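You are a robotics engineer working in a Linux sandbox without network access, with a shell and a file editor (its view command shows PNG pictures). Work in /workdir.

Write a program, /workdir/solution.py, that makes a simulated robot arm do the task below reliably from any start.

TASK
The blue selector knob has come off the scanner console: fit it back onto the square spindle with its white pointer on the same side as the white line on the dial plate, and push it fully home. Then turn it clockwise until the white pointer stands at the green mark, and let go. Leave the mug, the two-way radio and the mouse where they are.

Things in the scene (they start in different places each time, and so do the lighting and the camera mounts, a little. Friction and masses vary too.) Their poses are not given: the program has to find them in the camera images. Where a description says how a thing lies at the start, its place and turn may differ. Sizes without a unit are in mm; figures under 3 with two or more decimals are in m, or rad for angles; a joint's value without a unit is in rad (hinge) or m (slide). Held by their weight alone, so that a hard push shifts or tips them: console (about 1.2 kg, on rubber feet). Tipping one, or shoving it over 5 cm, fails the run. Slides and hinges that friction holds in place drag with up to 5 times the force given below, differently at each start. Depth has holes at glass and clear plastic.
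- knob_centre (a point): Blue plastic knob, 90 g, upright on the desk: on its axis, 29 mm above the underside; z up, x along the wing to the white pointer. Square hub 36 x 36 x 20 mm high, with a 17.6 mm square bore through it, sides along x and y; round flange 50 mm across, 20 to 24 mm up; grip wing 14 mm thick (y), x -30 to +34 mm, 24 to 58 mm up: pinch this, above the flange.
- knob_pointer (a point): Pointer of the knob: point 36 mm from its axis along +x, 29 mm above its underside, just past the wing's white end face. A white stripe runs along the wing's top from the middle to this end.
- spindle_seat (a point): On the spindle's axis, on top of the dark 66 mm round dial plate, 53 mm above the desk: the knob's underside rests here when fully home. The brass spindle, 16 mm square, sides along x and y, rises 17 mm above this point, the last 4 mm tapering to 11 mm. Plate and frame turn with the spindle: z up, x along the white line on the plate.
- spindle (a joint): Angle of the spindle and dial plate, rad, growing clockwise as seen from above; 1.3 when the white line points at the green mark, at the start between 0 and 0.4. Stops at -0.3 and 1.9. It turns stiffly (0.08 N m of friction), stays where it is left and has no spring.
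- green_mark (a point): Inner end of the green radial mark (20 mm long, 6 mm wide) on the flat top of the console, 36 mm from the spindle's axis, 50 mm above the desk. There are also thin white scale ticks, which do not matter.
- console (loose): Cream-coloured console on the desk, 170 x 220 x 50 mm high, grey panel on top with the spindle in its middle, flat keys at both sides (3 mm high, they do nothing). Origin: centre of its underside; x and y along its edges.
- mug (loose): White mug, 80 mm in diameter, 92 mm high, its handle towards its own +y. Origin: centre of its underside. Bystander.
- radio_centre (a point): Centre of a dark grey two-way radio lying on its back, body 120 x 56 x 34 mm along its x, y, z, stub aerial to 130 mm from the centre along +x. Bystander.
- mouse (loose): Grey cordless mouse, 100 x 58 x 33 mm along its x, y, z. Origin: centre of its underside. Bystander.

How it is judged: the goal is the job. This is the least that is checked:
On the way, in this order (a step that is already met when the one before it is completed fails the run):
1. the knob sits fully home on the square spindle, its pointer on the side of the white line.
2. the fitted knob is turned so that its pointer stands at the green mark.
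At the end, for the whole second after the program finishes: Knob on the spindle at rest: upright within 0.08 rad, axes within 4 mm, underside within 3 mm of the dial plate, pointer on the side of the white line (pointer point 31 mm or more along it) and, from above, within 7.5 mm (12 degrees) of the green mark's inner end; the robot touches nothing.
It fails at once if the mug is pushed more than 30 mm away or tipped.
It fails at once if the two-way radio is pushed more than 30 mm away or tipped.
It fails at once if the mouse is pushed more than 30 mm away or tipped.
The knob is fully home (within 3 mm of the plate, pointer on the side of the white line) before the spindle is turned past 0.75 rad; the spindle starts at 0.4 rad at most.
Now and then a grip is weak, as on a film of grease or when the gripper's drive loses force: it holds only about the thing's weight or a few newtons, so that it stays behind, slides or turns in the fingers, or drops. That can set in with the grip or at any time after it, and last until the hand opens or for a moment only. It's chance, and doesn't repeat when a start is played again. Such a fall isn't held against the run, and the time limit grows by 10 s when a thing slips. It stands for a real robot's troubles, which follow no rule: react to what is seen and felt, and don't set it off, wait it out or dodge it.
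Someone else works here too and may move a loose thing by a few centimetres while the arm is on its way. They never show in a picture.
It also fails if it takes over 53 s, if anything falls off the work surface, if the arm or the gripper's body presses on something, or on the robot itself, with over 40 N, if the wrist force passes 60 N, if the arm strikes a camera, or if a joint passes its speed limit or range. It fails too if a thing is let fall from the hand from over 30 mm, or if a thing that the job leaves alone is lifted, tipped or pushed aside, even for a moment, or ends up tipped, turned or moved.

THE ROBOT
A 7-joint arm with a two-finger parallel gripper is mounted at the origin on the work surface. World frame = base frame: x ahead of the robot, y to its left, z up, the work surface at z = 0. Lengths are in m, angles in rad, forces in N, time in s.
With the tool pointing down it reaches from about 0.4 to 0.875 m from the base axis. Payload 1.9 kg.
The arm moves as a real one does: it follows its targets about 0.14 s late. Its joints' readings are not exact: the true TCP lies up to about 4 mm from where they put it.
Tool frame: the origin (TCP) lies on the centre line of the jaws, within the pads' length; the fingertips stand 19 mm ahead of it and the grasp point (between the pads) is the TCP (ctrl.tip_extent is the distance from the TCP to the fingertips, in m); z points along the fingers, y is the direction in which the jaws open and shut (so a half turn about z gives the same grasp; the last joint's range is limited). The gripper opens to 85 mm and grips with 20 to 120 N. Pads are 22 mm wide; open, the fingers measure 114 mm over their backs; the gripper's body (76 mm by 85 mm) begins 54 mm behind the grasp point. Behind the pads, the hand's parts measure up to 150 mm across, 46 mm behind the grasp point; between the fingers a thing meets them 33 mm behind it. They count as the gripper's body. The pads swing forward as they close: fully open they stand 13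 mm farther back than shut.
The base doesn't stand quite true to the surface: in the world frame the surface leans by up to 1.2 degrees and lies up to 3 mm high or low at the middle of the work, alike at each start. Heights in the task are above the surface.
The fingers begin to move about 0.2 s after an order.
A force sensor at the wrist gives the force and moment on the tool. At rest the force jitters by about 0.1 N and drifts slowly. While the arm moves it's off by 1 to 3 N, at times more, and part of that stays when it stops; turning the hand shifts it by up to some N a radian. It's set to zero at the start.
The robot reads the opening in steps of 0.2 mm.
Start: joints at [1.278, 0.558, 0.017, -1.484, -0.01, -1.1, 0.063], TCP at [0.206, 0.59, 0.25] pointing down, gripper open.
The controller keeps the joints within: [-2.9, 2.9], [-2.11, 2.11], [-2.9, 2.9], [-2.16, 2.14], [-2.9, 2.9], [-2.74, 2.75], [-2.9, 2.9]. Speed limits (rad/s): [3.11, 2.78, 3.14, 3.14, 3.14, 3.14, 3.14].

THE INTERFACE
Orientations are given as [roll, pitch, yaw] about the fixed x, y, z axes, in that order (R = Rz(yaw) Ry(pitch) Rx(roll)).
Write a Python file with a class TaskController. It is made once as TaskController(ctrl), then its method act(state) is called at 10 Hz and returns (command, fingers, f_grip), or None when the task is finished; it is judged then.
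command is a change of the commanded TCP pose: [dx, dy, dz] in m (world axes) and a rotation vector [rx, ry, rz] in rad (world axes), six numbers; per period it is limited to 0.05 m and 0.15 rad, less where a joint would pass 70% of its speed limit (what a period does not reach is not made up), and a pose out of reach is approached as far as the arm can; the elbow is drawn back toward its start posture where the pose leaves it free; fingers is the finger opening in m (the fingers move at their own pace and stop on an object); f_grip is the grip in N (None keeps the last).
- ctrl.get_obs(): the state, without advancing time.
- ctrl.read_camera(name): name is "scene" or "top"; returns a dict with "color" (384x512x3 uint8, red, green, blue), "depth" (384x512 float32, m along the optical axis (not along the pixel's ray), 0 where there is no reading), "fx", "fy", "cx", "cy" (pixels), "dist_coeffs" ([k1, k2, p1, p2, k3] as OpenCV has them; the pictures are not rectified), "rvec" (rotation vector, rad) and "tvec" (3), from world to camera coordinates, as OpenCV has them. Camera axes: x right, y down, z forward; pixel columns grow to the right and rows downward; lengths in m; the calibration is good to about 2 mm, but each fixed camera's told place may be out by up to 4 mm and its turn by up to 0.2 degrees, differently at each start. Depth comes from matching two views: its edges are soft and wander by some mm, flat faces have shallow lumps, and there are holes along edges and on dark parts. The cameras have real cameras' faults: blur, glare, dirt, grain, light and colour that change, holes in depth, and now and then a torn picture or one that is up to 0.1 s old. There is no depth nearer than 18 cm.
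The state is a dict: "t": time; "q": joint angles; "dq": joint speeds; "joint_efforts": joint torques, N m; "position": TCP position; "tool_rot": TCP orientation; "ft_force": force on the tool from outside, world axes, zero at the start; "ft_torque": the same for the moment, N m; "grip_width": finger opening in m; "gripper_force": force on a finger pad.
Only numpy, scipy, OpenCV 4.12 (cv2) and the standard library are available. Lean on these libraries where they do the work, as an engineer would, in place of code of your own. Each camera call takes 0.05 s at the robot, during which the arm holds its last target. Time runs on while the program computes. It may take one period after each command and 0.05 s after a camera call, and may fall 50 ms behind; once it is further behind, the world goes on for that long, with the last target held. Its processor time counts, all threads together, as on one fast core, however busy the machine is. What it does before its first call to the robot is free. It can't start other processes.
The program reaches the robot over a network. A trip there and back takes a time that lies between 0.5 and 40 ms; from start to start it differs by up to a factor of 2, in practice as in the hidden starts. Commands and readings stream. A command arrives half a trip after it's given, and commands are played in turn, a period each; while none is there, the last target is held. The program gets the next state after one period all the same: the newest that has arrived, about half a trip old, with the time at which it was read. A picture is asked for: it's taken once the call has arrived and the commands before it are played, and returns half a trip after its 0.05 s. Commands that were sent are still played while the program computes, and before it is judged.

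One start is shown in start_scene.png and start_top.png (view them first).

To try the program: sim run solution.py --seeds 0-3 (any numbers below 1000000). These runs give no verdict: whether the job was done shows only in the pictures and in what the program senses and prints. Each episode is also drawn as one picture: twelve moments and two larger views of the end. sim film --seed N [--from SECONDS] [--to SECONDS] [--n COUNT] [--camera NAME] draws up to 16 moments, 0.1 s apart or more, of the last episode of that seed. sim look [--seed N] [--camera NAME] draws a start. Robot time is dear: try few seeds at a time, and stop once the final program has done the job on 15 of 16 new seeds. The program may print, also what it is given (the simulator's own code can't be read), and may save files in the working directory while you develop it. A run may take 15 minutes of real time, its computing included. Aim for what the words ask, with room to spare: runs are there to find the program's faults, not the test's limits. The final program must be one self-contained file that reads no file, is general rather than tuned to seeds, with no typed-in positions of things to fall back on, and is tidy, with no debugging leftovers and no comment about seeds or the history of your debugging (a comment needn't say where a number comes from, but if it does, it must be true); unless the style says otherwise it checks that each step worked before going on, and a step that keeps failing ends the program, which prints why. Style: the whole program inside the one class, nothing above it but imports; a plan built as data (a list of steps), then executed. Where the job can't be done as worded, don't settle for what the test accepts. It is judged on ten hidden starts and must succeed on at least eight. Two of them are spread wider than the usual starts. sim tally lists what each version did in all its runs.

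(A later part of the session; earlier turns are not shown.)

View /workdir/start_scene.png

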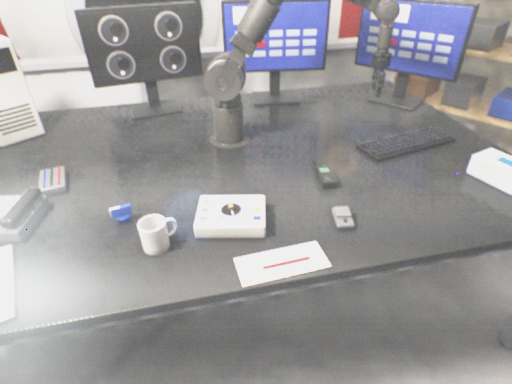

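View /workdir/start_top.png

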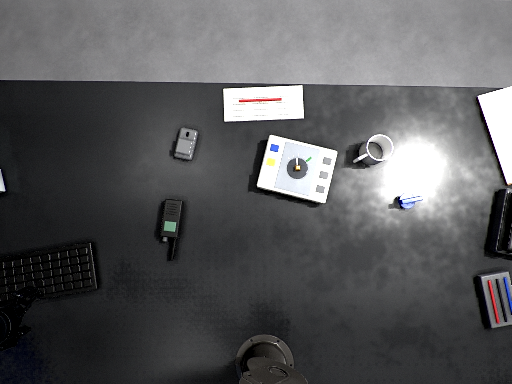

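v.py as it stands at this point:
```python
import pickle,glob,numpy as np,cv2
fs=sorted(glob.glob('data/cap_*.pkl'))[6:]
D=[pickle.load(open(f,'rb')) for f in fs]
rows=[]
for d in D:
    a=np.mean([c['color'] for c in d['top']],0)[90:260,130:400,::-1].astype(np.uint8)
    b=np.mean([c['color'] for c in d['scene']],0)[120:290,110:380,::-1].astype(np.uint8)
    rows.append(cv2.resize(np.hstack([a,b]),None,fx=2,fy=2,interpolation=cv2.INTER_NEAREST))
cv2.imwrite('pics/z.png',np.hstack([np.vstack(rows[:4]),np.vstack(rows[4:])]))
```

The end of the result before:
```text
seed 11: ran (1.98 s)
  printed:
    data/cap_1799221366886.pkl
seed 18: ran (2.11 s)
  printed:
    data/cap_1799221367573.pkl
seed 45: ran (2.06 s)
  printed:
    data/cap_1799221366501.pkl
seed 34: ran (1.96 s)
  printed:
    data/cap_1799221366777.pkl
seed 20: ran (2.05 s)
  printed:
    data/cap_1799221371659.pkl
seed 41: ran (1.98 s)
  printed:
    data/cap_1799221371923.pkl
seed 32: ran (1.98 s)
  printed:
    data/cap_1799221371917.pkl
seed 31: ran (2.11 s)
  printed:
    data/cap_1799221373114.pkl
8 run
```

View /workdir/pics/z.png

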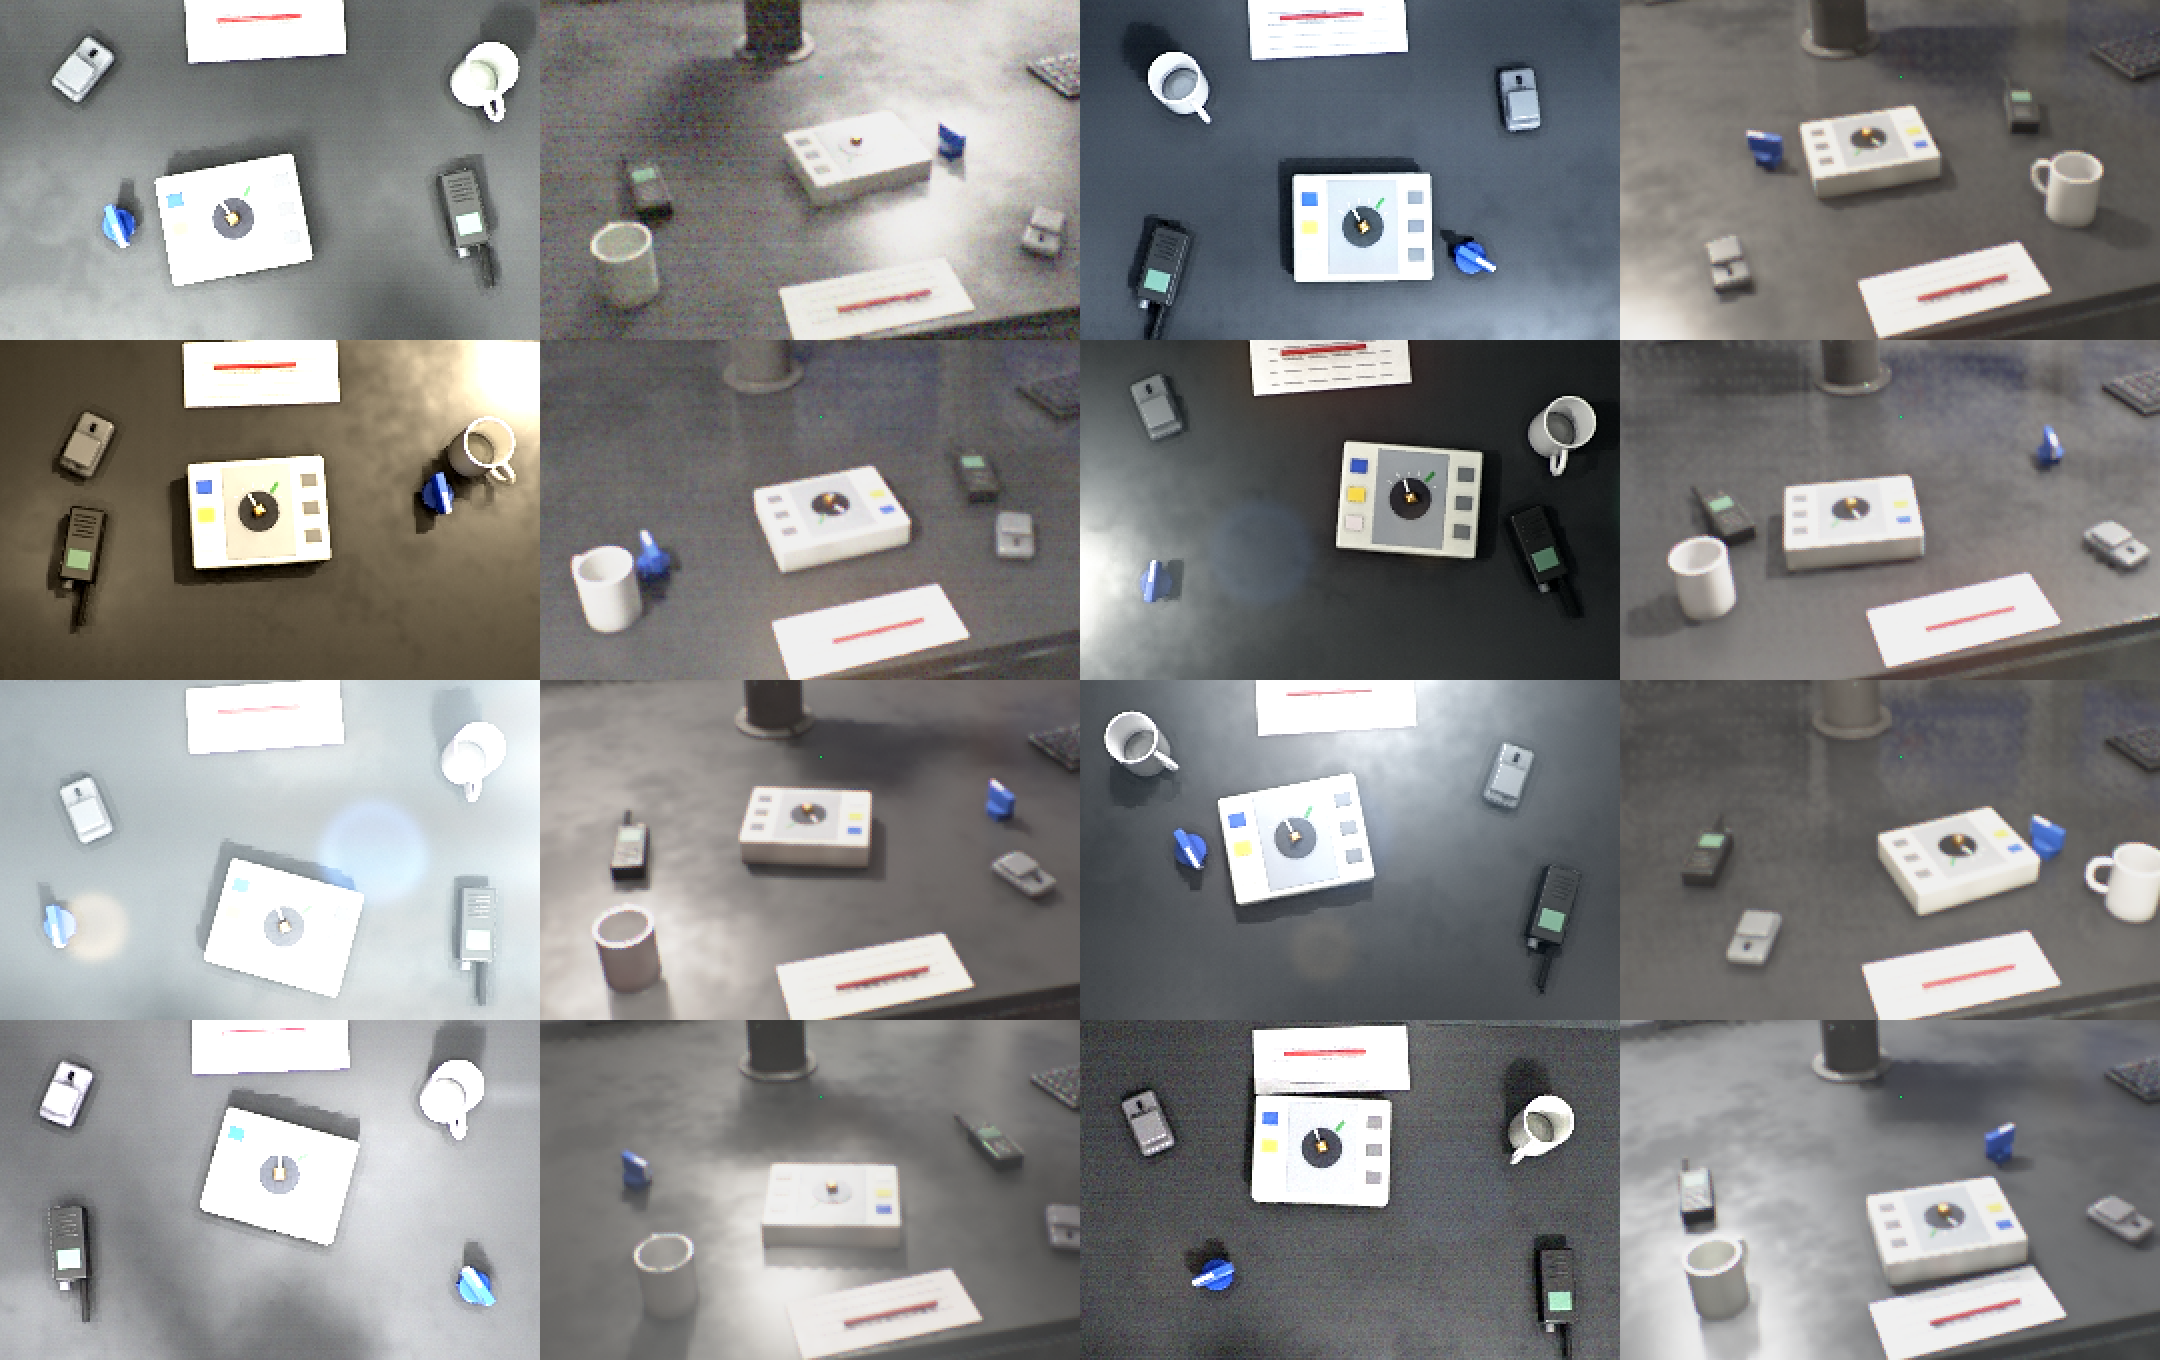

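```bash
cd /workdir; cat > head.txt <<'E'
import cv2
import numpy as np
from scipy import ndimage, optimize
from scipy.spatial.transform import Rotation


class TaskController:
E
cat > vision.txt <<'E'
    # ------------------------------------------------------------------ cameras

    def view(self, name, frames=3):
        """Merge a few frames into one picture; the median drops torn ones."""
        shots = [self.ctrl.read_camera(name) for _ in range(frames)]
        if name not in self.cameras:
            self.cameras[name] = self.camera_model(shots[0])
        view = dict(self.cameras[name])
        colour = np.sort([s["color"] for s in shots], axis=0)
        trim = 1 if frames > 2 else 0
        view["colour"] = colour[trim:frames - trim].mean(axis=0, dtype=np.float32)
        depth = np.array([s["depth"] for s in shots])
        count = (depth > 0).sum(axis=0)
        view["depth"] = np.where(count > 0, depth.sum(axis=0) / np.maximum(count, 1), np.nan)
        view["points"] = view["origin"] + view["rays"] * view["depth"][..., None].astype(np.float32)
        return view

    @staticmethod
    def camera_model(shot):
        """Calibration, plus each pixel's ray in world axes, scaled to unit depth."""
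        matrix = np.array([[shot["fx"], 0, shot["cx"]], [0, shot["fy"], shot["cy"]], [0, 0, 1]])
        rows, cols = np.indices(shot["depth"].shape, dtype=np.float32)
        flat = cv2.undistortPoints(np.dstack([cols, rows]).reshape(-1, 1, 2), matrix, shot["dist_coeffs"])
        rot = cv2.Rodrigues(np.asarray(shot["rvec"], float))[0]
        rays = np.dstack([flat.reshape(*rows.shape, 2), np.ones_like(rows)]) @ rot.astype(np.float32)
        return {"matrix": matrix, "dist": shot["dist_coeffs"], "rvec": shot["rvec"], "tvec": shot["tvec"],
                "rays": rays, "origin": (-rot.T @ shot["tvec"]).astype(np.float32), "axis": rot[2]}

    @staticmethod
    def project(view, points):
        points = np.asarray(points, float).reshape(-1, 3)
        return cv2.projectPoints(points, view["rvec"], view["tvec"], view["matrix"], view["dist"])[0][:, 0]

    def in_reach(self, points):
        radius = np.hypot(points[..., 0], points[..., 1])
        return (radius > 0.25) & (radius < 0.95) & (points[..., 0] > 0.15) & (np.abs(points[..., 1]) < 0.6)

    def fit_desk(self, view):
        """Plane z = a x + b y + c through the bare desk."""
        points = view["points"][::3, ::3]
        points = points[self.in_reach(points) & (np.abs(points[..., 2]) < 0.03)]
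        basis = np.c_[points[:, :2], np.ones(len(points))]
        keep = np.ones(len(points), bool)
        for band in (0.012, 0.007, 0.005, 0.005):
            plane = np.linalg.lstsq(basis[keep], points[keep, 2], rcond=None)[0]
            keep = np.abs(basis @ plane - points[:, 2]) < band
        return plane.astype(float)

    def on_desk(self, xy, height=0.0):
        """The world point at a height above the desk."""
        return np.array([xy[0], xy[1], self.desk @ [xy[0], xy[1], 1.0] + height])

    def heights(self, view):
        """Each pixel's height above the desk as this camera's depth sees it."""
        a, b, c = self.desk_seen[view["origin"].tobytes()]
        points = view["points"]
        return points[..., 2] - (a * points[..., 0] + b * points[..., 1] + c)

    def patch(self, view, xy, height, radius):
        """Colours of the pixels that see a level disc, and their places on it."""
        centre = self.on_desk(xy, height)
        col, row = self.project(view, centre)[0]
        half = int(1.2 * radius * view["matrix"][0, 0] / ((centre - view["origin"]) @ view["axis"])) + 2
        window = np.s_[max(int(row) - half, 0):int(row) + half + 1, max(int(col) - half, 0):int(col) + half + 1]
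        rays = view["rays"][window].reshape(-1, 3)
        normal = np.array([-self.desk[0], -self.desk[1], 1.0])
        along = ((centre - view["origin"]) @ normal) / (rays @ normal)
        places = (view["origin"] + rays * along[:, None])[:, :2]
        inside = np.linalg.norm(places - xy, axis=1) < radius
        return view["colour"][window].reshape(-1, 3)[inside], places[inside]

    # ------------------------------------------------------------------ the console

    def find_console(self, view):
        """Centre and axes of the console-sized slab in the depth picture, or None."""
        height = self.heights(view)
        slab = (np.abs(height - 0.052) < 0.022) & self.in_reach(view["points"])
        slab = cv2.morphologyEx(slab.astype(np.uint8), cv2.MORPH_CLOSE, np.ones((3, 3), np.uint8))
        slab = cv2.morphologyEx(slab, cv2.MORPH_OPEN, cv2.getStructuringElement(cv2.MORPH_ELLIPSE, (15, 15)))
        count, labels, stats, _ = cv2.connectedComponentsWithStats(slab)
        for label in 1 + np.argsort(-stats[1:, cv2.CC_STAT_AREA])[:3]:
            places = view["points"][(labels == label) & np.isfinite(height)][:, :2]
            centre, size, _ = cv2.minAreaRect(places.astype(np.float32) * 1000)
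            if np.abs(np.sort(size) - [170, 220]).max() < 30:
                return np.array(centre) / 1000
        return None

    def find_dial(self, view, near):
        """Centre of the dark plate, fitted to its rim, or None if the rim isn't in plain sight."""
        colour, places = self.patch(view, near, self.SEAT_HEIGHT, 0.06)
        grey = colour.mean(axis=1)

        def contrast(centre):
            radius = np.linalg.norm(places - centre, axis=1)
            return (grey[(radius > 0.035) & (radius < 0.043)].mean()
                    - grey[(radius > 0.023) & (radius < 0.031)].mean())

        steps = np.arange(-0.016, 0.017, 0.004)
        centre = max((near + [dx, dy] for dx in steps for dy in steps), key=contrast)
        for _ in range(2):
            offset = places - centre
            ring = np.abs(np.linalg.norm(offset, axis=1) - self.PLATE_RADIUS) < 0.008
            offset, seen = offset[ring], grey[ring]
            dark, light = np.percentile(seen, [20, 80])
            if light - dark < 8:
                return None

            def misfit(p):
                outside = 0.5 + 0.5 * np.tanh((np.linalg.norm(offset * 1000 - p[:2], axis=1) - p[2]) / 1.8)
                shade = p[3] + offset @ p[5:7] / self.PLATE_RADIUS
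                return shade + (p[4] - shade) * outside - (seen - dark) / (light - dark)

            fit = optimize.least_squares(misfit, [0, 0, 33, 0, 1, 0, 0], loss="soft_l1", f_scale=0.2, max_nfev=12)
            centre = centre + fit.x[:2] / 1000
        good = abs(fit.x[2] - 33) < 3 and np.mean(np.abs(fit.fun) > 0.45) < 0.12
        return centre if good else None

    @staticmethod
    def radial_bar(offset, value, half_width):
        """Direction of the radial bar that best explains the values, and how well it does (0..1)."""
        angles = np.radians(np.arange(0, 360, 0.5))
        along = np.outer(np.cos(angles), offset[:, 0]) + np.outer(np.sin(angles), offset[:, 1])
        across = np.outer(-np.sin(angles), offset[:, 0]) + np.outer(np.cos(angles), offset[:, 1])
        bar = np.clip(0.5 + (half_width - np.abs(across)) / 0.0025, 0, 1) * (along > 0)
        bar -= bar.mean(axis=1, keepdims=True)
        value = value - value.mean()
        match = bar @ value / (np.linalg.norm(bar, axis=1) * np.linalg.norm(value) + 1e-9)
        return angles[match.argmax()], match.max()

    def find_white_line(self, view, centre):
        colour, places = self.patch(view, centre, self.SEAT_HEIGHT, 0.0305)
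        ring = np.linalg.norm(places - centre, axis=1) > 0.015
        return self.radial_bar(places[ring] - centre, colour[ring, 1:].mean(axis=1), 0.002)

    def find_green_mark(self, view, centre):
        colour, places = self.patch(view, centre, self.CONSOLE_HEIGHT, 0.056)
        ring = np.linalg.norm(places - centre, axis=1) > 0.038
        green = colour[ring] @ [-0.7, 1.0, -0.3]
        return self.radial_bar(places[ring] - centre, green, 0.003)

    # ------------------------------------------------------------------ the knob

    @staticmethod
    def blueness(colour):
        red, blue = colour[..., 0], colour[..., 2]
        return (blue - red) / (blue + 40)

    @staticmethod
    def knob_shape():
        """Corner points of the knob's convex blue parts, then of its white stripe and end face."""
        def box(xs, ys, zs):
            return [(x, y, z) for x in xs for y in ys for z in zs]

        turn = np.linspace(0, 2 * np.pi, 16, endpoint=False)
        flange = [(25 * np.cos(a), 25 * np.sin(a), z) for a in turn for z in (20, 24)]
        parts = [box((-18, 18), (-18, 18), (0, 20)), flange, box((-30, 34), (-7, 7), (24, 58)),
                 box((0, 34), (-3, 3), (58,)), box((34,), (-5, 5), (26, 58))]
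        return np.vstack(parts) / 1000, np.cumsum([len(part) for part in parts])[:-1]

    def draw_knob(self, view, base, rot, corner, size):
        """How much of each pixel of a window the knob covers in blue, and in white."""
        scale = 4
        pixels = (self.project(view, base + self.knob_points @ rot.T) - corner + 0.5) * scale - 0.5
        parts = np.split(np.round(pixels * 16).astype(np.int32), self.knob_splits)
        if rot[:, 0] @ (view["origin"] - base) < 0.034:
            parts.pop()
        canvas = np.zeros((size * scale, size * scale, 2), np.uint8)
        for index, part in enumerate(parts):
            cv2.fillConvexPoly(canvas, cv2.convexHull(part), (255, 0) if index < 3 else (0, 255), shift=4)
        cover = cv2.resize(canvas, (size, size), interpolation=cv2.INTER_AREA).astype(np.float32) / 255
        return cv2.GaussianBlur(cover, (3, 3), 0.6)

    def knob_matcher(self, view, base):
        """A function that rates knob poses near a place against the picture (0 is a perfect match)."""
        size = 44
        middle = base + [0, 0, 0.029]
        corner = np.round(self.project(view, middle)[0]).astype(int) - size // 2
        corner = np.clip(corner, 0, np.array(view["depth"].shape[::-1]) - size)
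        window = np.s_[corner[1]:corner[1] + size, corner[0]:corner[0] + size]
        colour = view["colour"][window]
        blue = self.blueness(colour)
        floor, peak = np.percentile(blue, [40, 97])
        blue = np.clip(((blue - floor) / max(peak - floor, 0.1) - 0.15) / 0.45, 0, 1)
        red = colour[..., 0]
        dull = np.median(red[blue > 0.9]) if (blue > 0.9).any() else 0.0
        white = np.clip((red - dull) / max(0.8 * (red.max() - dull), 1.0), 0, 1)
        visible = ~(view["depth"][window] < (middle - view["origin"]) @ view["axis"] - 0.06)

        def cost(base, rot):
            cover = self.draw_knob(view, base, rot, corner, size)
            wrong = (cover[..., 0] - blue) ** 2 + cover[..., 1] * (1 - white)
            return (wrong[visible].sum() + 10) / (cover.sum(axis=2)[visible].sum() + 10)

        return cost

    def fit_knob(self, view, xy, height, yaw=None):
        """Place and heading of the upright knob near xy, with its underside at a given height."""
        cost = self.knob_matcher(view, self.on_desk(xy, height))

        def rate(p):
            return cost(self.on_desk(xy + p[:2] / 1000, height), self.level(p[2] / 30))

        def refine(start, calls):
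            simplex = start + np.vstack([np.zeros(3), 4 * np.eye(3)])
            return optimize.minimize(rate, start, method="Nelder-Mead",
                                     options={"initial_simplex": simplex, "maxfev": calls, "xatol": 0.2})

        if yaw is None:
            yaw = min(np.arange(24) * np.pi / 12, key=lambda a: rate(np.array([0, 0, 30 * a])))
            fits = [refine(np.array([0, 0, 30 * a]), 40) for a in (yaw, yaw + np.pi)]
            best = refine(min(fits, key=lambda fit: fit.fun).x, 50)
        else:
            best = refine(np.array([0, 0, 30 * yaw]), 70)
        return {"xy": xy + best.x[:2] / 1000, "yaw": self.wrap(best.x[2] / 30), "height": height, "cost": best.fun}

    def blue_things(self, view):
        """Rough places of the blue things that stand above the desk, biggest first."""
        height = self.heights(view)
        blue = cv2.blur(self.blueness(view["colour"]), (3, 3))
        blue -= cv2.blur(blue, (51, 51))
        mask = (blue > 0.16) & (height > 0.008) & (height < 0.14) & self.in_reach(view["points"])
        count, labels, stats, _ = cv2.connectedComponentsWithStats(mask.astype(np.uint8))
        order = 1 + np.argsort(-stats[1:, cv2.CC_STAT_AREA])[:3]
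        return [(view["points"][labels == k][:, :2].mean(axis=0).astype(float), np.percentile(height[labels == k], 85))
                for k in order if stats[k, cv2.CC_STAT_AREA] > 70]

    def find_knob(self, view):
        """The upright knob, on the desk or on the console, or None."""
        for xy, top in self.blue_things(view):
            knob = self.fit_knob(view, xy, 0.0 if top < 0.08 else self.SEAT_HEIGHT)
            knob["top"] = top
            if knob["cost"] < self.KNOB_MATCH:
                return knob
        return None

    def level(self, yaw):
        """Axes that stand square on the desk, with x towards yaw."""
        lean = Rotation.from_rotvec([self.desk[1], -self.desk[0], 0])
        return (lean * Rotation.from_rotvec([0, 0, yaw])).as_matrix()

    @staticmethod
    def wrap(angle):
        return (angle + np.pi) % (2 * np.pi) - np.pi
E
cat > tv.py <<'E'
import pickle,glob,numpy as np,cv2,time
src=open('head.txt').read()+"    SEAT_HEIGHT=.053;CONSOLE_HEIGHT=.05;PLATE_RADIUS=.033;KNOB_MATCH=.6\n"+open('vision.txt').read()
exec(src)
class C:
    def __init__(s,d): s.d=d;s.i=0
    def read_camera(s,n): s.i+=1;return s.d[n][s.i%len(s.d[n])]
tiles=[]
for f in sorted(glob.glob('data/cap_*.pkl')):
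    d=pickle.load(open(f,'rb'));T=TaskController();T.ctrl=C(d);T.cameras={};T.knob_points,T.knob_splits=T.knob_shape()
    t0=time.process_time();v=T.view('top',4);s=T.view('scene',3);t1=time.process_time()
    T.desk=T.fit_desk(v);T.desk_seen={v['origin'].tobytes():T.desk,s['origin'].tobytes():T.fit_desk(s)}
    c=T.find_console(v);dl=T.find_dial(v,c);t2=time.process_time()
    l=T.find_white_line(v,dl);g=T.find_green_mark(v,dl);t3=time.process_time()
    k=T.find_knob(v);t4=time.process_time()
    ks=T.fit_knob(s,k['xy'],0,k['yaw']);cs=T.find_console(s);ds=T.find_dial(s,dl)
    if ds is None: ds=dl*np.nan;ls=gs=(np.nan,0)
    else: ls=T.find_white_line(s,ds);gs=T.find_green_mark(s,ds)
    print('c-d',((c-dl)*1e3).round(1),'sc',None if cs is None else ((cs-dl)*1e3).round(1),'sd',((ds-dl)*1e3).round(1),'line %.1f %.2f (%.1f %.2f) green %.1f %.2f (%.1f %.2f) ang %.2f'%(np.degrees(l[0]),l[1],np.degrees(ls[0]),ls[1],np.degrees(g[0]),g[1],np.degrees(gs[0]),gs[1],1.3-T.wrap(l[0]-g[0])),
      '| k %.2f %.3f %.2f'%(k['cost'],k['top'],ks['cost']),((ks['xy']-k['xy'])*1e3).round(1),'%.1f'%np.degrees(T.wrap(ks['yaw']-k['yaw'])),np.diff([t0,t1,t2,t3,t4]).round(2))
    def tile(v,p,draw):
        u=np.round(T.project(v,p)[0]).astype(int)-20
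        im=cv2.resize(v['colour'][u[1]:u[1]+40,u[0]:u[0]+40,::-1].astype(np.uint8),(240,240),interpolation=cv2.INTER_NEAREST)
        for P in draw:
            q=((T.project(v,P)-u+.5)*6).astype(np.int32);cv2.polylines(im,[cv2.convexHull(q)],True,(0,0,255),1)
        return im
    kp=lambda k:np.split(T.on_desk(k['xy'])+T.knob_points@T.level(k['yaw']).T,T.knob_splits)
    e=lambda a:np.array([np.cos(a),np.sin(a),0]);D=T.on_desk(dl,.053)
    tiles.append(np.hstack([tile(v,T.on_desk(k['xy'],.03),kp(k)),tile(s,T.on_desk(k['xy'],.03),kp(ks)),tile(v,D,[[D+.033*e(a) for a in np.arange(0,6.28,.2)],[D,D+.04*e(l[0])],[D,D+.06*e(g[0])]])]))
cv2.imwrite('pics/z.png',np.hstack([np.vstack(tiles[:7]),np.vstack(tiles[7:14])]))
E
OMP_NUM_THREADS=1 python3 tv.py
```

View /workdir/pics/z.png

```text
c-d [-1.2 -2.5] sc [-14.3   3.8] sd [2.4 1.6] line 9.5 0.94 (15.0 0.49) green 309.0 0.90 (309.0 0.62) ang 0.24 | k 0.14 0.050 0.11 [0.3 4. ] 3.3 [0.08 0.03 0.01 0.03]
c-d [-0.8 -0.5] sc None sd [5.9 0.3] line 38.5 0.91 (45.0 0.42) green 325.5 0.95 (324.5 0.84) ang 0.03 | k 0.10 0.049 0.14 [ 1.8 -0.7] -0.4 [0.08 0.02 0.   0.03]
c-d [ 3.3 -0.7] sc None sd [-7.3 -0.5] line 2.0 0.88 (3.5 0.53) green 306.5 0.95 (304.0 0.64) ang 0.33 | k 0.13 0.049 0.12 [-10.   -1.2] 2.7 [0.07 0.02 0.01 0.03]
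c-d [0.  1.9] sc [-11.6  -0.1] sd [nan nan] line 45.5 0.95 (nan 0.00) green 339.0 0.90 (nan 0.00) ang 0.14 | k 0.15 0.042 0.08 [ 9.6 -8.5] 5.2 [0.07 0.02 0.   0.03]
c-d [ 1. -3.] sc [-4.5 -0.7] sd [ 4.1 -0.7] line 9.5 0.90 (251.5 0.18) green 308.0 0.98 (306.0 0.70) ang 0.23 | k 0.13 0.049 0.30 [-0.4 -1.2] 1.5 [0.06 0.02 0.   0.03]
c-d [-0.3 -1. ] sc None sd [-9.1 -0. ] line 28.0 0.88 (163.0 0.48) green 315.5 0.99 (312.5 0.64) ang 0.03 | k 0.25 0.047 0.15 [-10.8   0.7] -1.5 [0.07 0.02 0.   0.03]
c-d [-0.7 -0.7] sc None sd [nan nan] line 37.0 0.83 (nan 0.00) green 333.5 0.92 (nan 0.00) ang 0.19 | k 0.13 0.047 0.22 [-17.6   5.8] -10.3 [0.07 0.02 0.01 0.03]
c-d [ 3.  -0.5] sc [-2.7  2.1] sd [-9.  3.] line 29.5 0.93 (37.0 0.55) green 328.0 0.93 (326.0 0.82) ang 0.23 | k 0.12 0.051 0.22 [-7.1  2.9] 5.2 [0.07 0.02 0.   0.06]
Traceback (most recent call last):
  File "/workdir/tv.py", line 13, in <module>
    l=T.find_white_line(v,dl);g=T.find_green_mark(v,dl);t3=time.process_time()
  File "<string>", line 139, in find_white_line
  File "<string>", line 69, in patch
  File "<string>", line 59, in on_desk
TypeError: 'NoneType' object is not subscriptable
```

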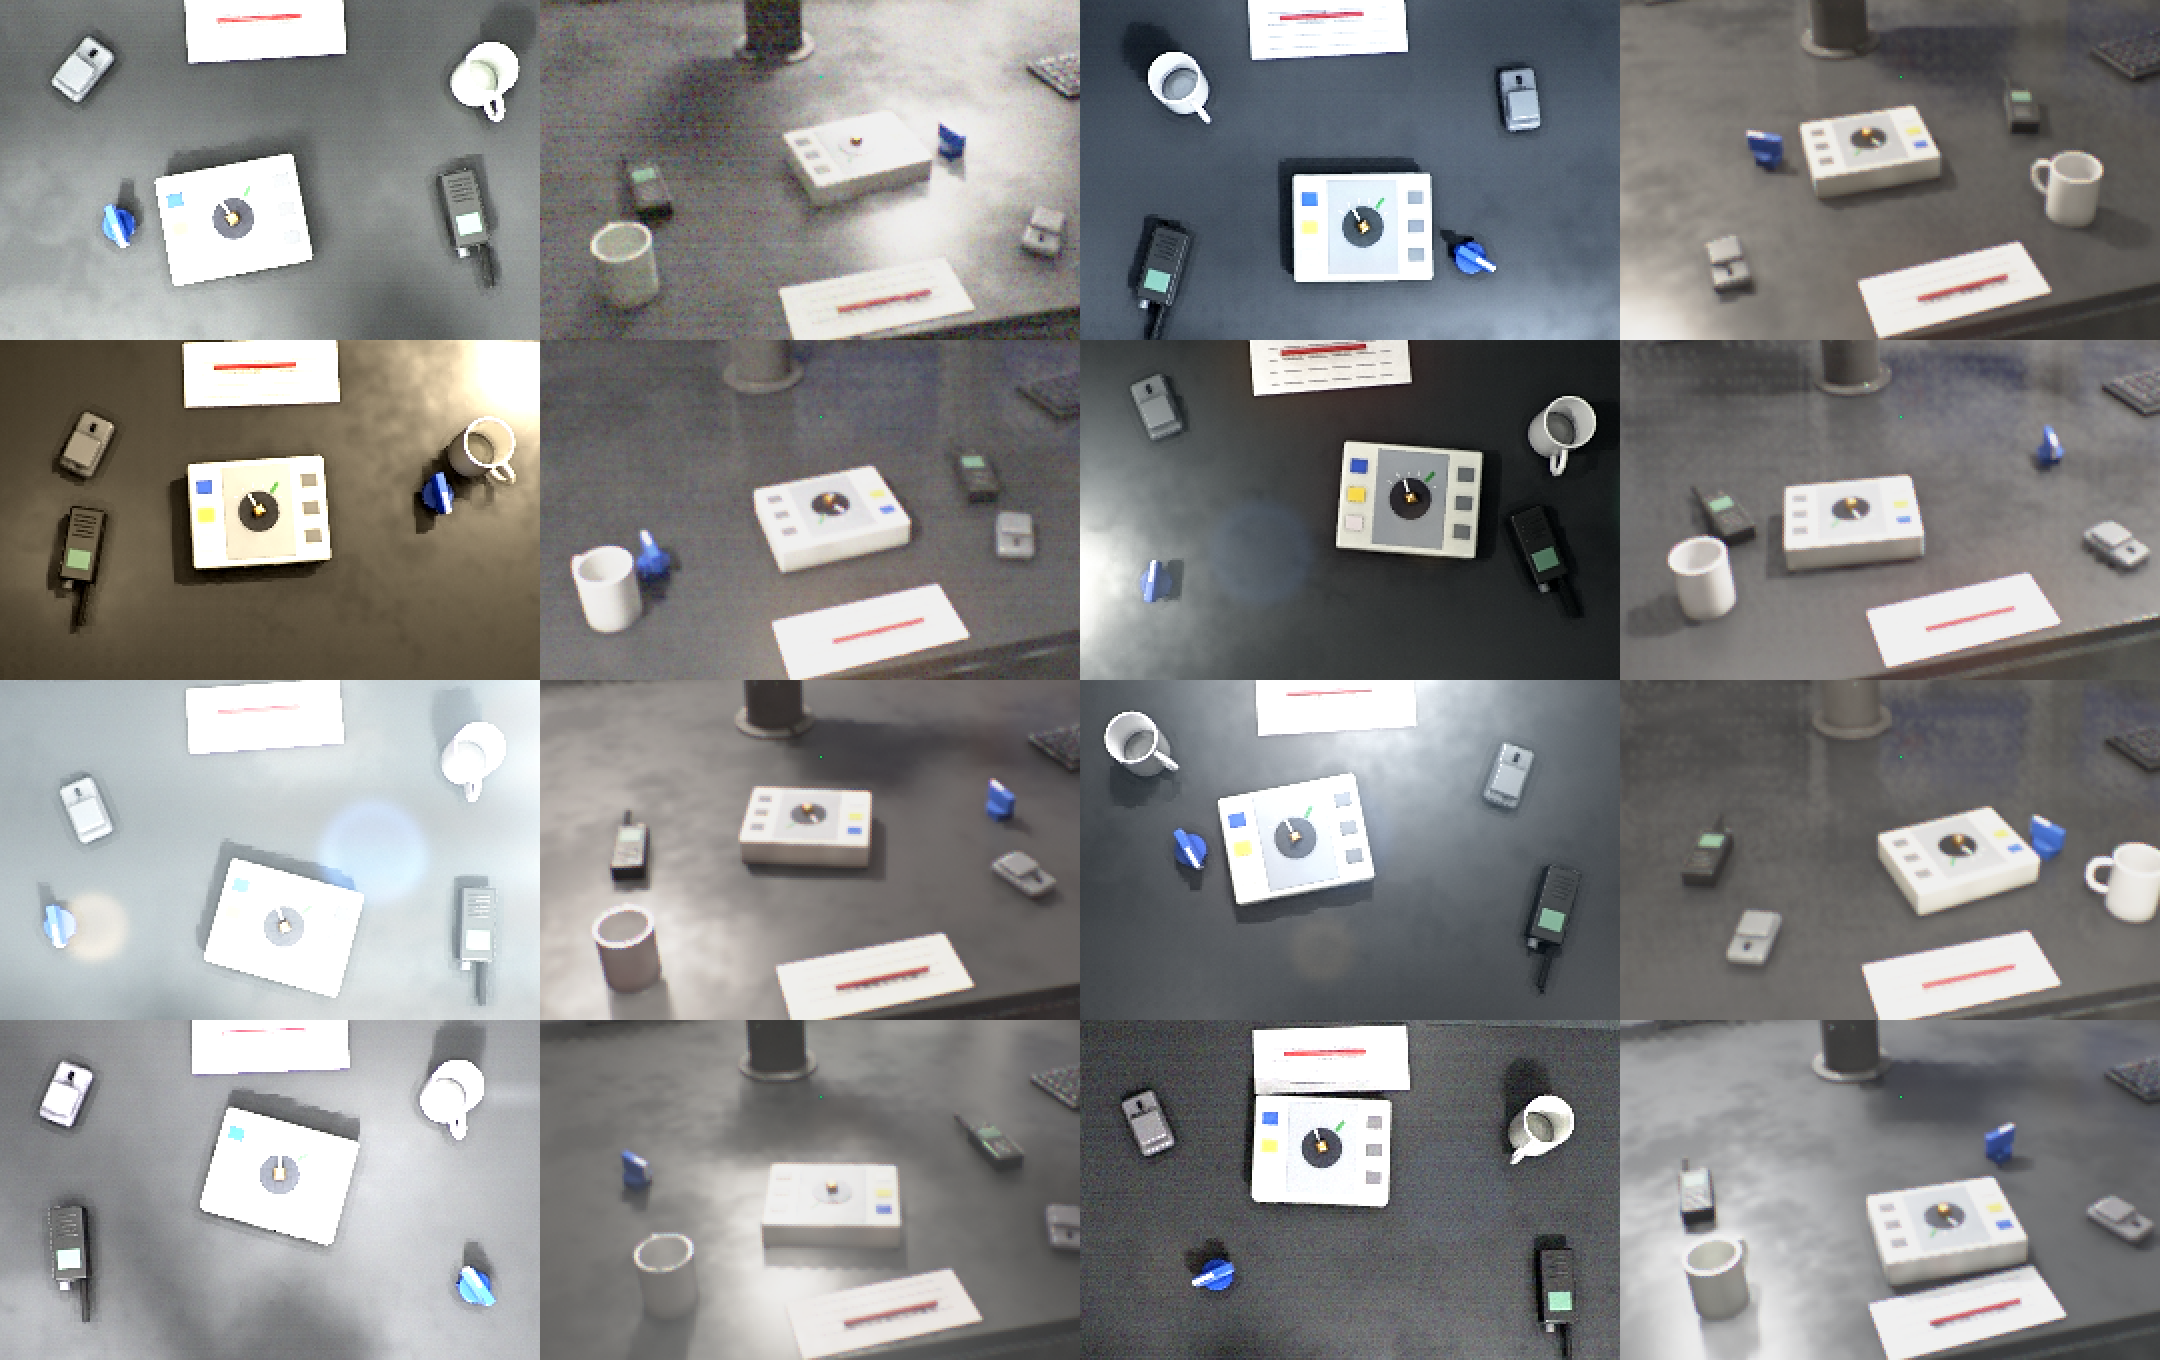

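```bash
cd /workdir; sed 's/        good = abs(fit.x\[2\]/        print("  dial",fit.x.round(2),np.mean(np.abs(fit.fun) > 0.45).round(2),dark,light);good=True\n        _ = abs(fit.x[2]/' vision.txt > v2.txt; sed 's/vision.txt/v2.txt/' tv.py > tv2.py; OMP_NUM_THREADS=1 python3 tv2.py
```

View /workdir/pics/z.png

```text
  dial [-1.000e-02  2.000e-02  3.248e+01 -4.000e-02  1.010e+00  0.000e+00
 -0.000e+00] 0.02 37.0 214.8333282470703
  dial [-0.39  0.28 31.78 -0.22  0.98 -0.    0.13] 0.09 138.33333740234374 226.3333282470703
c-d [-1.2 -2.5] sc [-14.3   3.8] sd [2.4 1.6] line 9.5 0.94 (15.0 0.49) green 309.0 0.90 (309.0 0.62) ang 0.24 | k 0.14 0.050 0.11 [0.3 4. ] 3.3 [0.08 0.03 0.01 0.03]
  dial [-1.000e-02 -1.000e-02  3.255e+01 -4.000e-02  1.000e+00 -3.000e-02
  5.000e-02] 0.02 74.66666412353516 241.63333740234376
  dial [-0.27  0.15 31.99 -0.2   0.97 -0.08  0.34] 0.09 144.0 226.0
c-d [-0.8 -0.5] sc None sd [5.9 0.3] line 38.5 0.91 (45.0 0.42) green 325.5 0.95 (324.5 0.84) ang 0.03 | k 0.10 0.049 0.14 [ 1.8 -0.7] -0.4 [0.07 0.02 0.   0.03]
  dial [ 1.000e-02 -2.000e-02  3.246e+01 -4.000e-02  1.010e+00 -1.100e-01
  1.400e-01] 0.01 85.46666412353517 251.1666717529297
  dial [ 8.000e-02 -8.000e-02  3.221e+01 -1.200e-01  9.600e-01  1.000e-02
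  1.400e-01] 0.04 151.0 222.3333282470703
c-d [ 3.3 -0.7] sc None sd [-7.3 -0.5] line 2.0 0.88 (3.5 0.53) green 306.5 0.95 (304.0 0.64) ang 0.33 | k 0.13 0.049 0.12 [-10.   -1.2] 2.7 [0.07 0.02 0.   0.03]
  dial [-1.00e-02  1.00e-02  3.25e+01 -5.00e-02  1.02e+00 -2.00e-02 -3.00e-02] 0.01 116.0 250.86666870117188
  dial [-0.25 -9.32 32.67  0.62  0.96 -0.3   0.82] 0.12 207.8000030517578 225.6666717529297
c-d [0.  1.9] sc [-11.6  -0.1] sd [-3.1  0.2] line 45.5 0.95 (24.0 0.15) green 339.0 0.90 (334.0 0.41) ang 0.14 | k 0.15 0.042 0.08 [ 9.6 -8.5] 5.2 [0.07 0.02 0.01 0.03]
  dial [ 2.000e-02  2.000e-02  3.227e+01 -4.000e-02  1.020e+00 -6.000e-02
 -2.000e-02] 0.02 103.73333282470703 255.0
  dial [ 2.000e-02 -4.000e-02  3.306e+01 -6.000e-02  9.700e-01 -2.300e-01
 -4.900e-01] 0.04 207.73333740234375 233.6666717529297
c-d [ 1. -3.] sc [-4.5 -0.7] sd [ 4.1 -0.7] line 9.5 0.90 (251.5 0.18) green 308.0 0.98 (306.0 0.70) ang 0.23 | k 0.13 0.049 0.30 [-0.4 -1.2] 1.5 [0.06 0.02 0.   0.03]
  dial [ 0.000e+00 -1.000e-02  3.222e+01 -4.000e-02  1.020e+00  2.000e-02
  5.000e-02] 0.01 86.53333282470703 255.0
  dial [ 0.18 -0.07 32.08 -0.1   0.97 -0.    0.17] 0.05 114.99999847412111 223.60000305175782
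c-d [-0.3 -1. ] sc None sd [-9.1 -0. ] line 28.0 0.88 (163.0 0.48) green 315.5 0.99 (312.5 0.64) ang 0.03 | k 0.25 0.047 0.15 [-10.8   0.7] -1.5 [0.07 0.02 0.01 0.03]
  dial [-1.000e-02 -2.000e-02  3.194e+01 -5.000e-02  1.030e+00 -4.000e-02
  4.000e-02] 0.03 145.56666870117186 255.0
  dial [-1.21 -0.71 37.79  0.49  0.9   0.29  0.58] 0.22 220.9333282470703 239.6666717529297
c-d [-0.7 -0.7] sc None sd [-2.5  7.1] line 37.0 0.83 (96.0 0.13) green 333.5 0.92 (265.0 0.28) ang 0.19 | k 0.13 0.047 0.22 [-17.6   5.8] -10.3 [0.07 0.02 0.01 0.03]
  dial [-1.000e-02 -0.000e+00  3.273e+01 -3.000e-02  1.000e+00  2.000e-02
  2.000e-02] 0.02 72.93333435058594 240.8000030517578
  dial [-2.700e-01 -1.900e-01  3.244e+01 -1.500e-01  9.700e-01 -2.000e-02
  1.000e-01] 0.06 131.39999694824218 220.6666717529297
c-d [ 3.  -0.5] sc [-2.7  2.1] sd [-9.  3.] line 29.5 0.93 (37.0 0.55) green 328.0 0.93 (326.0 0.82) ang 0.23 | k 0.12 0.051 0.22 [-7.1  2.9] 5.2 [0.07 0.02 0.   0.06]
  dial [-6.00e-02 -3.00e-02  3.10e+01 -2.80e-01  1.03e+00  6.30e-01 -3.80e-01] 0.19 245.6999969482422 255.0
Traceback (most recent call last):
  File "/workdir/tv2.py", line 15, in <module>
    ks=T.fit_knob(s,k['xy'],0,k['yaw']);cs=T.find_console(s);ds=T.find_dial(s,dl)
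                    ~^^^^^^
TypeError: 'NoneType' object is not subscriptable
```

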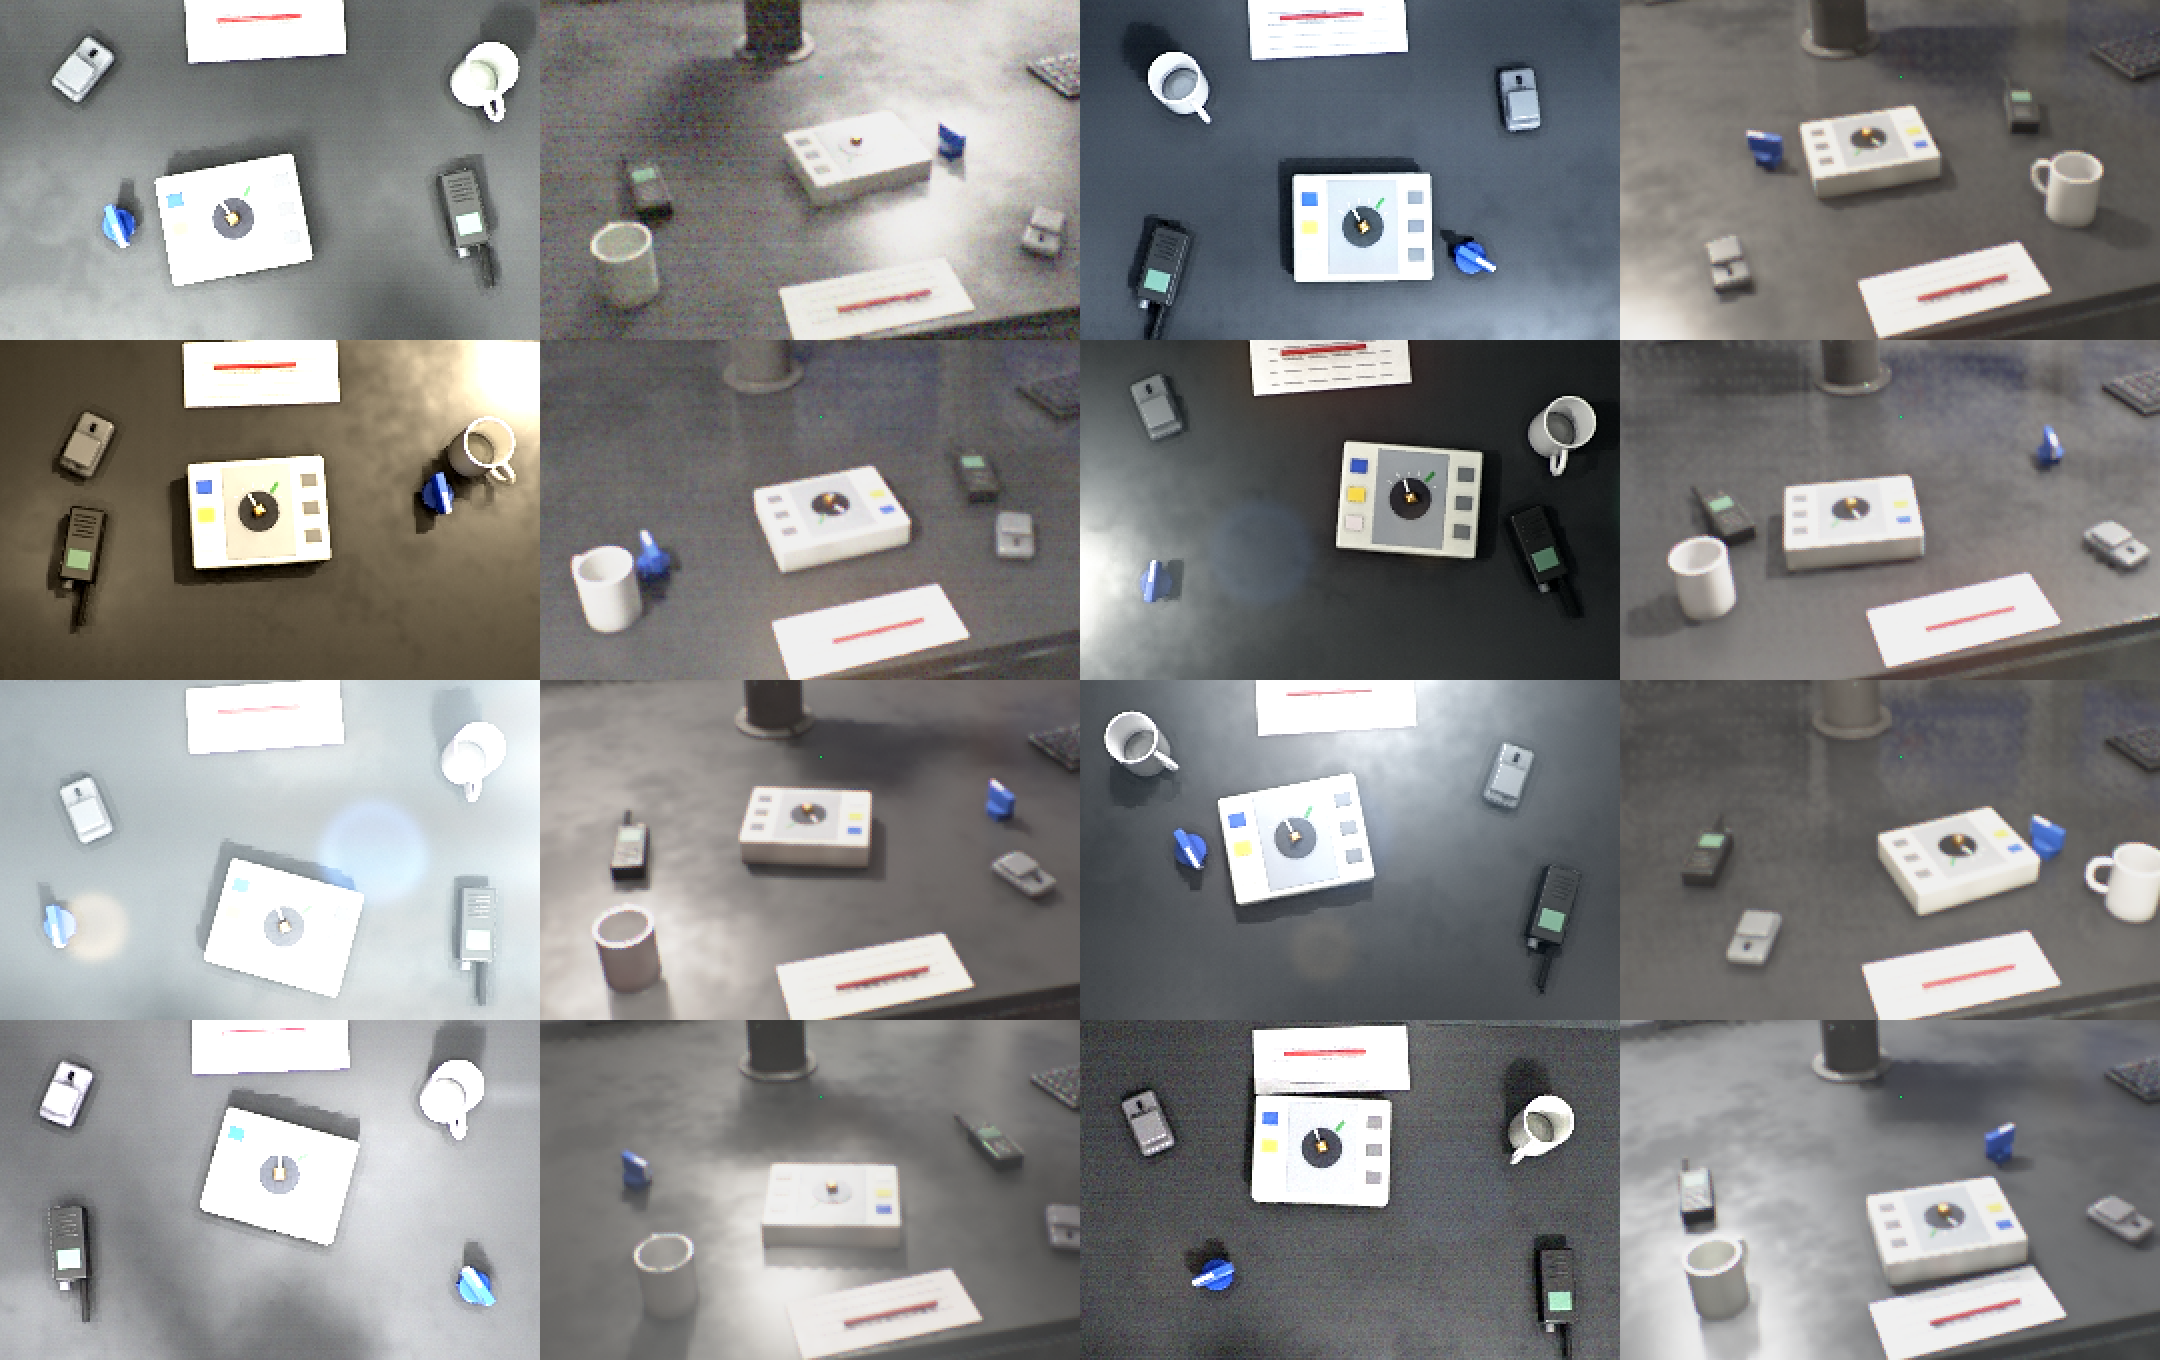

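```bash
cd /workdir; cat > v.py <<'E'
import pickle,glob,numpy as np,cv2
fs=sorted(glob.glob('data/cap_*.pkl'))
rows=[]
for f,k,c in((fs[8],(160,213),(272,213)),(fs[9],(367,213),(270,167))):
    d=pickle.load(open(f,'rb'))
    a=np.mean([c['color'] for c in d['top']],0)[...,::-1]
    print([c['color'].mean().round(1) for c in d['top']])
    cr=lambda p,lo:cv2.resize(np.clip((a[p[1]-22:p[1]+22,p[0]-22:p[0]+22]-lo)*255/(255-lo),0,255).astype(np.uint8),(396,396),interpolation=cv2.INTER_NEAREST)
    rows.append(np.hstack([cr(k,0),cr(k,150),cr(c,200)]))
    print(a[k[1],k[0]-10:k[0]+10].round().astype(int).tolist());print(a[c[1],c[0]-14:c[0]+14].round().astype(int).tolist())
cv2.imwrite('pics/z2.png',np.vstack(rows))
E
python3 v.py
```

View /workdir/pics/z2.png

```text
[np.float64(210.2), np.float64(200.4), np.float64(205.2), np.float64(207.5), np.float64(202.6)]
[[189, 186, 176], [205, 185, 168], [253, 213, 176], [255, 214, 164], [255, 203, 149], [255, 235, 203], [255, 255, 255], [255, 255, 255], [255, 241, 226], [255, 214, 170], [255, 213, 175], [255, 218, 186], [255, 234, 213], [255, 240, 223], [255, 244, 228], [255, 246, 230], [255, 248, 234], [253, 227, 219], [220, 211, 214], [204, 214, 220]]
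[[255, 255, 255], [255, 255, 255], [255, 255, 255], [255, 255, 255], [223, 217, 210], [228, 220, 212], [226, 218, 209], [225, 215, 207], [226, 216, 209], [222, 213, 205], [198, 191, 186], [147, 164, 172], [230, 253, 255], [251, 255, 255], [244, 255, 255], [242, 255, 255], [220, 240, 248], [186, 192, 194], [225, 218, 212], [229, 221, 213], [228, 221, 213], [226, 220, 210], [224, 215, 206], [225, 218, 211], [255, 255, 255], [255, 255, 255], [255, 255, 255], [255, 255, 255]]
[np.float64(177.6), np.float64(177.7), np.float64(177.7), np.float64(177.6), np.float64(177.7)]
[[168, 168, 164], [176, 175, 171], [186, 184, 181], [183, 181, 177], [145, 139, 139], [192, 184, 186], [215, 209, 210], [255, 255, 255], [100, 69, 63], [130, 92, 79], [103, 88, 84], [110, 108, 107], [107, 106, 105], [102, 99, 98], [108, 106, 106], [110, 106, 106], [110, 107, 106], [121, 117, 117], [131, 128, 126], [154, 151, 148]]
[[255, 255, 255], [255, 255, 255], [255, 255, 255], [255, 255, 255], [202, 189, 183], [198, 181, 178], [204, 188, 183], [206, 191, 185], [205, 191, 185], [202, 191, 183], [125, 130, 138], [157, 207, 240], [255, 255, 255], [255, 255, 255], [255, 255, 255], [222, 255, 255], [147, 178, 197], [187, 179, 181], [210, 196, 191], [209, 193, 189], [211, 195, 190], [210, 192, 189], [218, 197, 195], [204, 185, 182], [255, 255, 255], [255, 255, 255], [255, 255, 255], [255, 255, 255]]
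```

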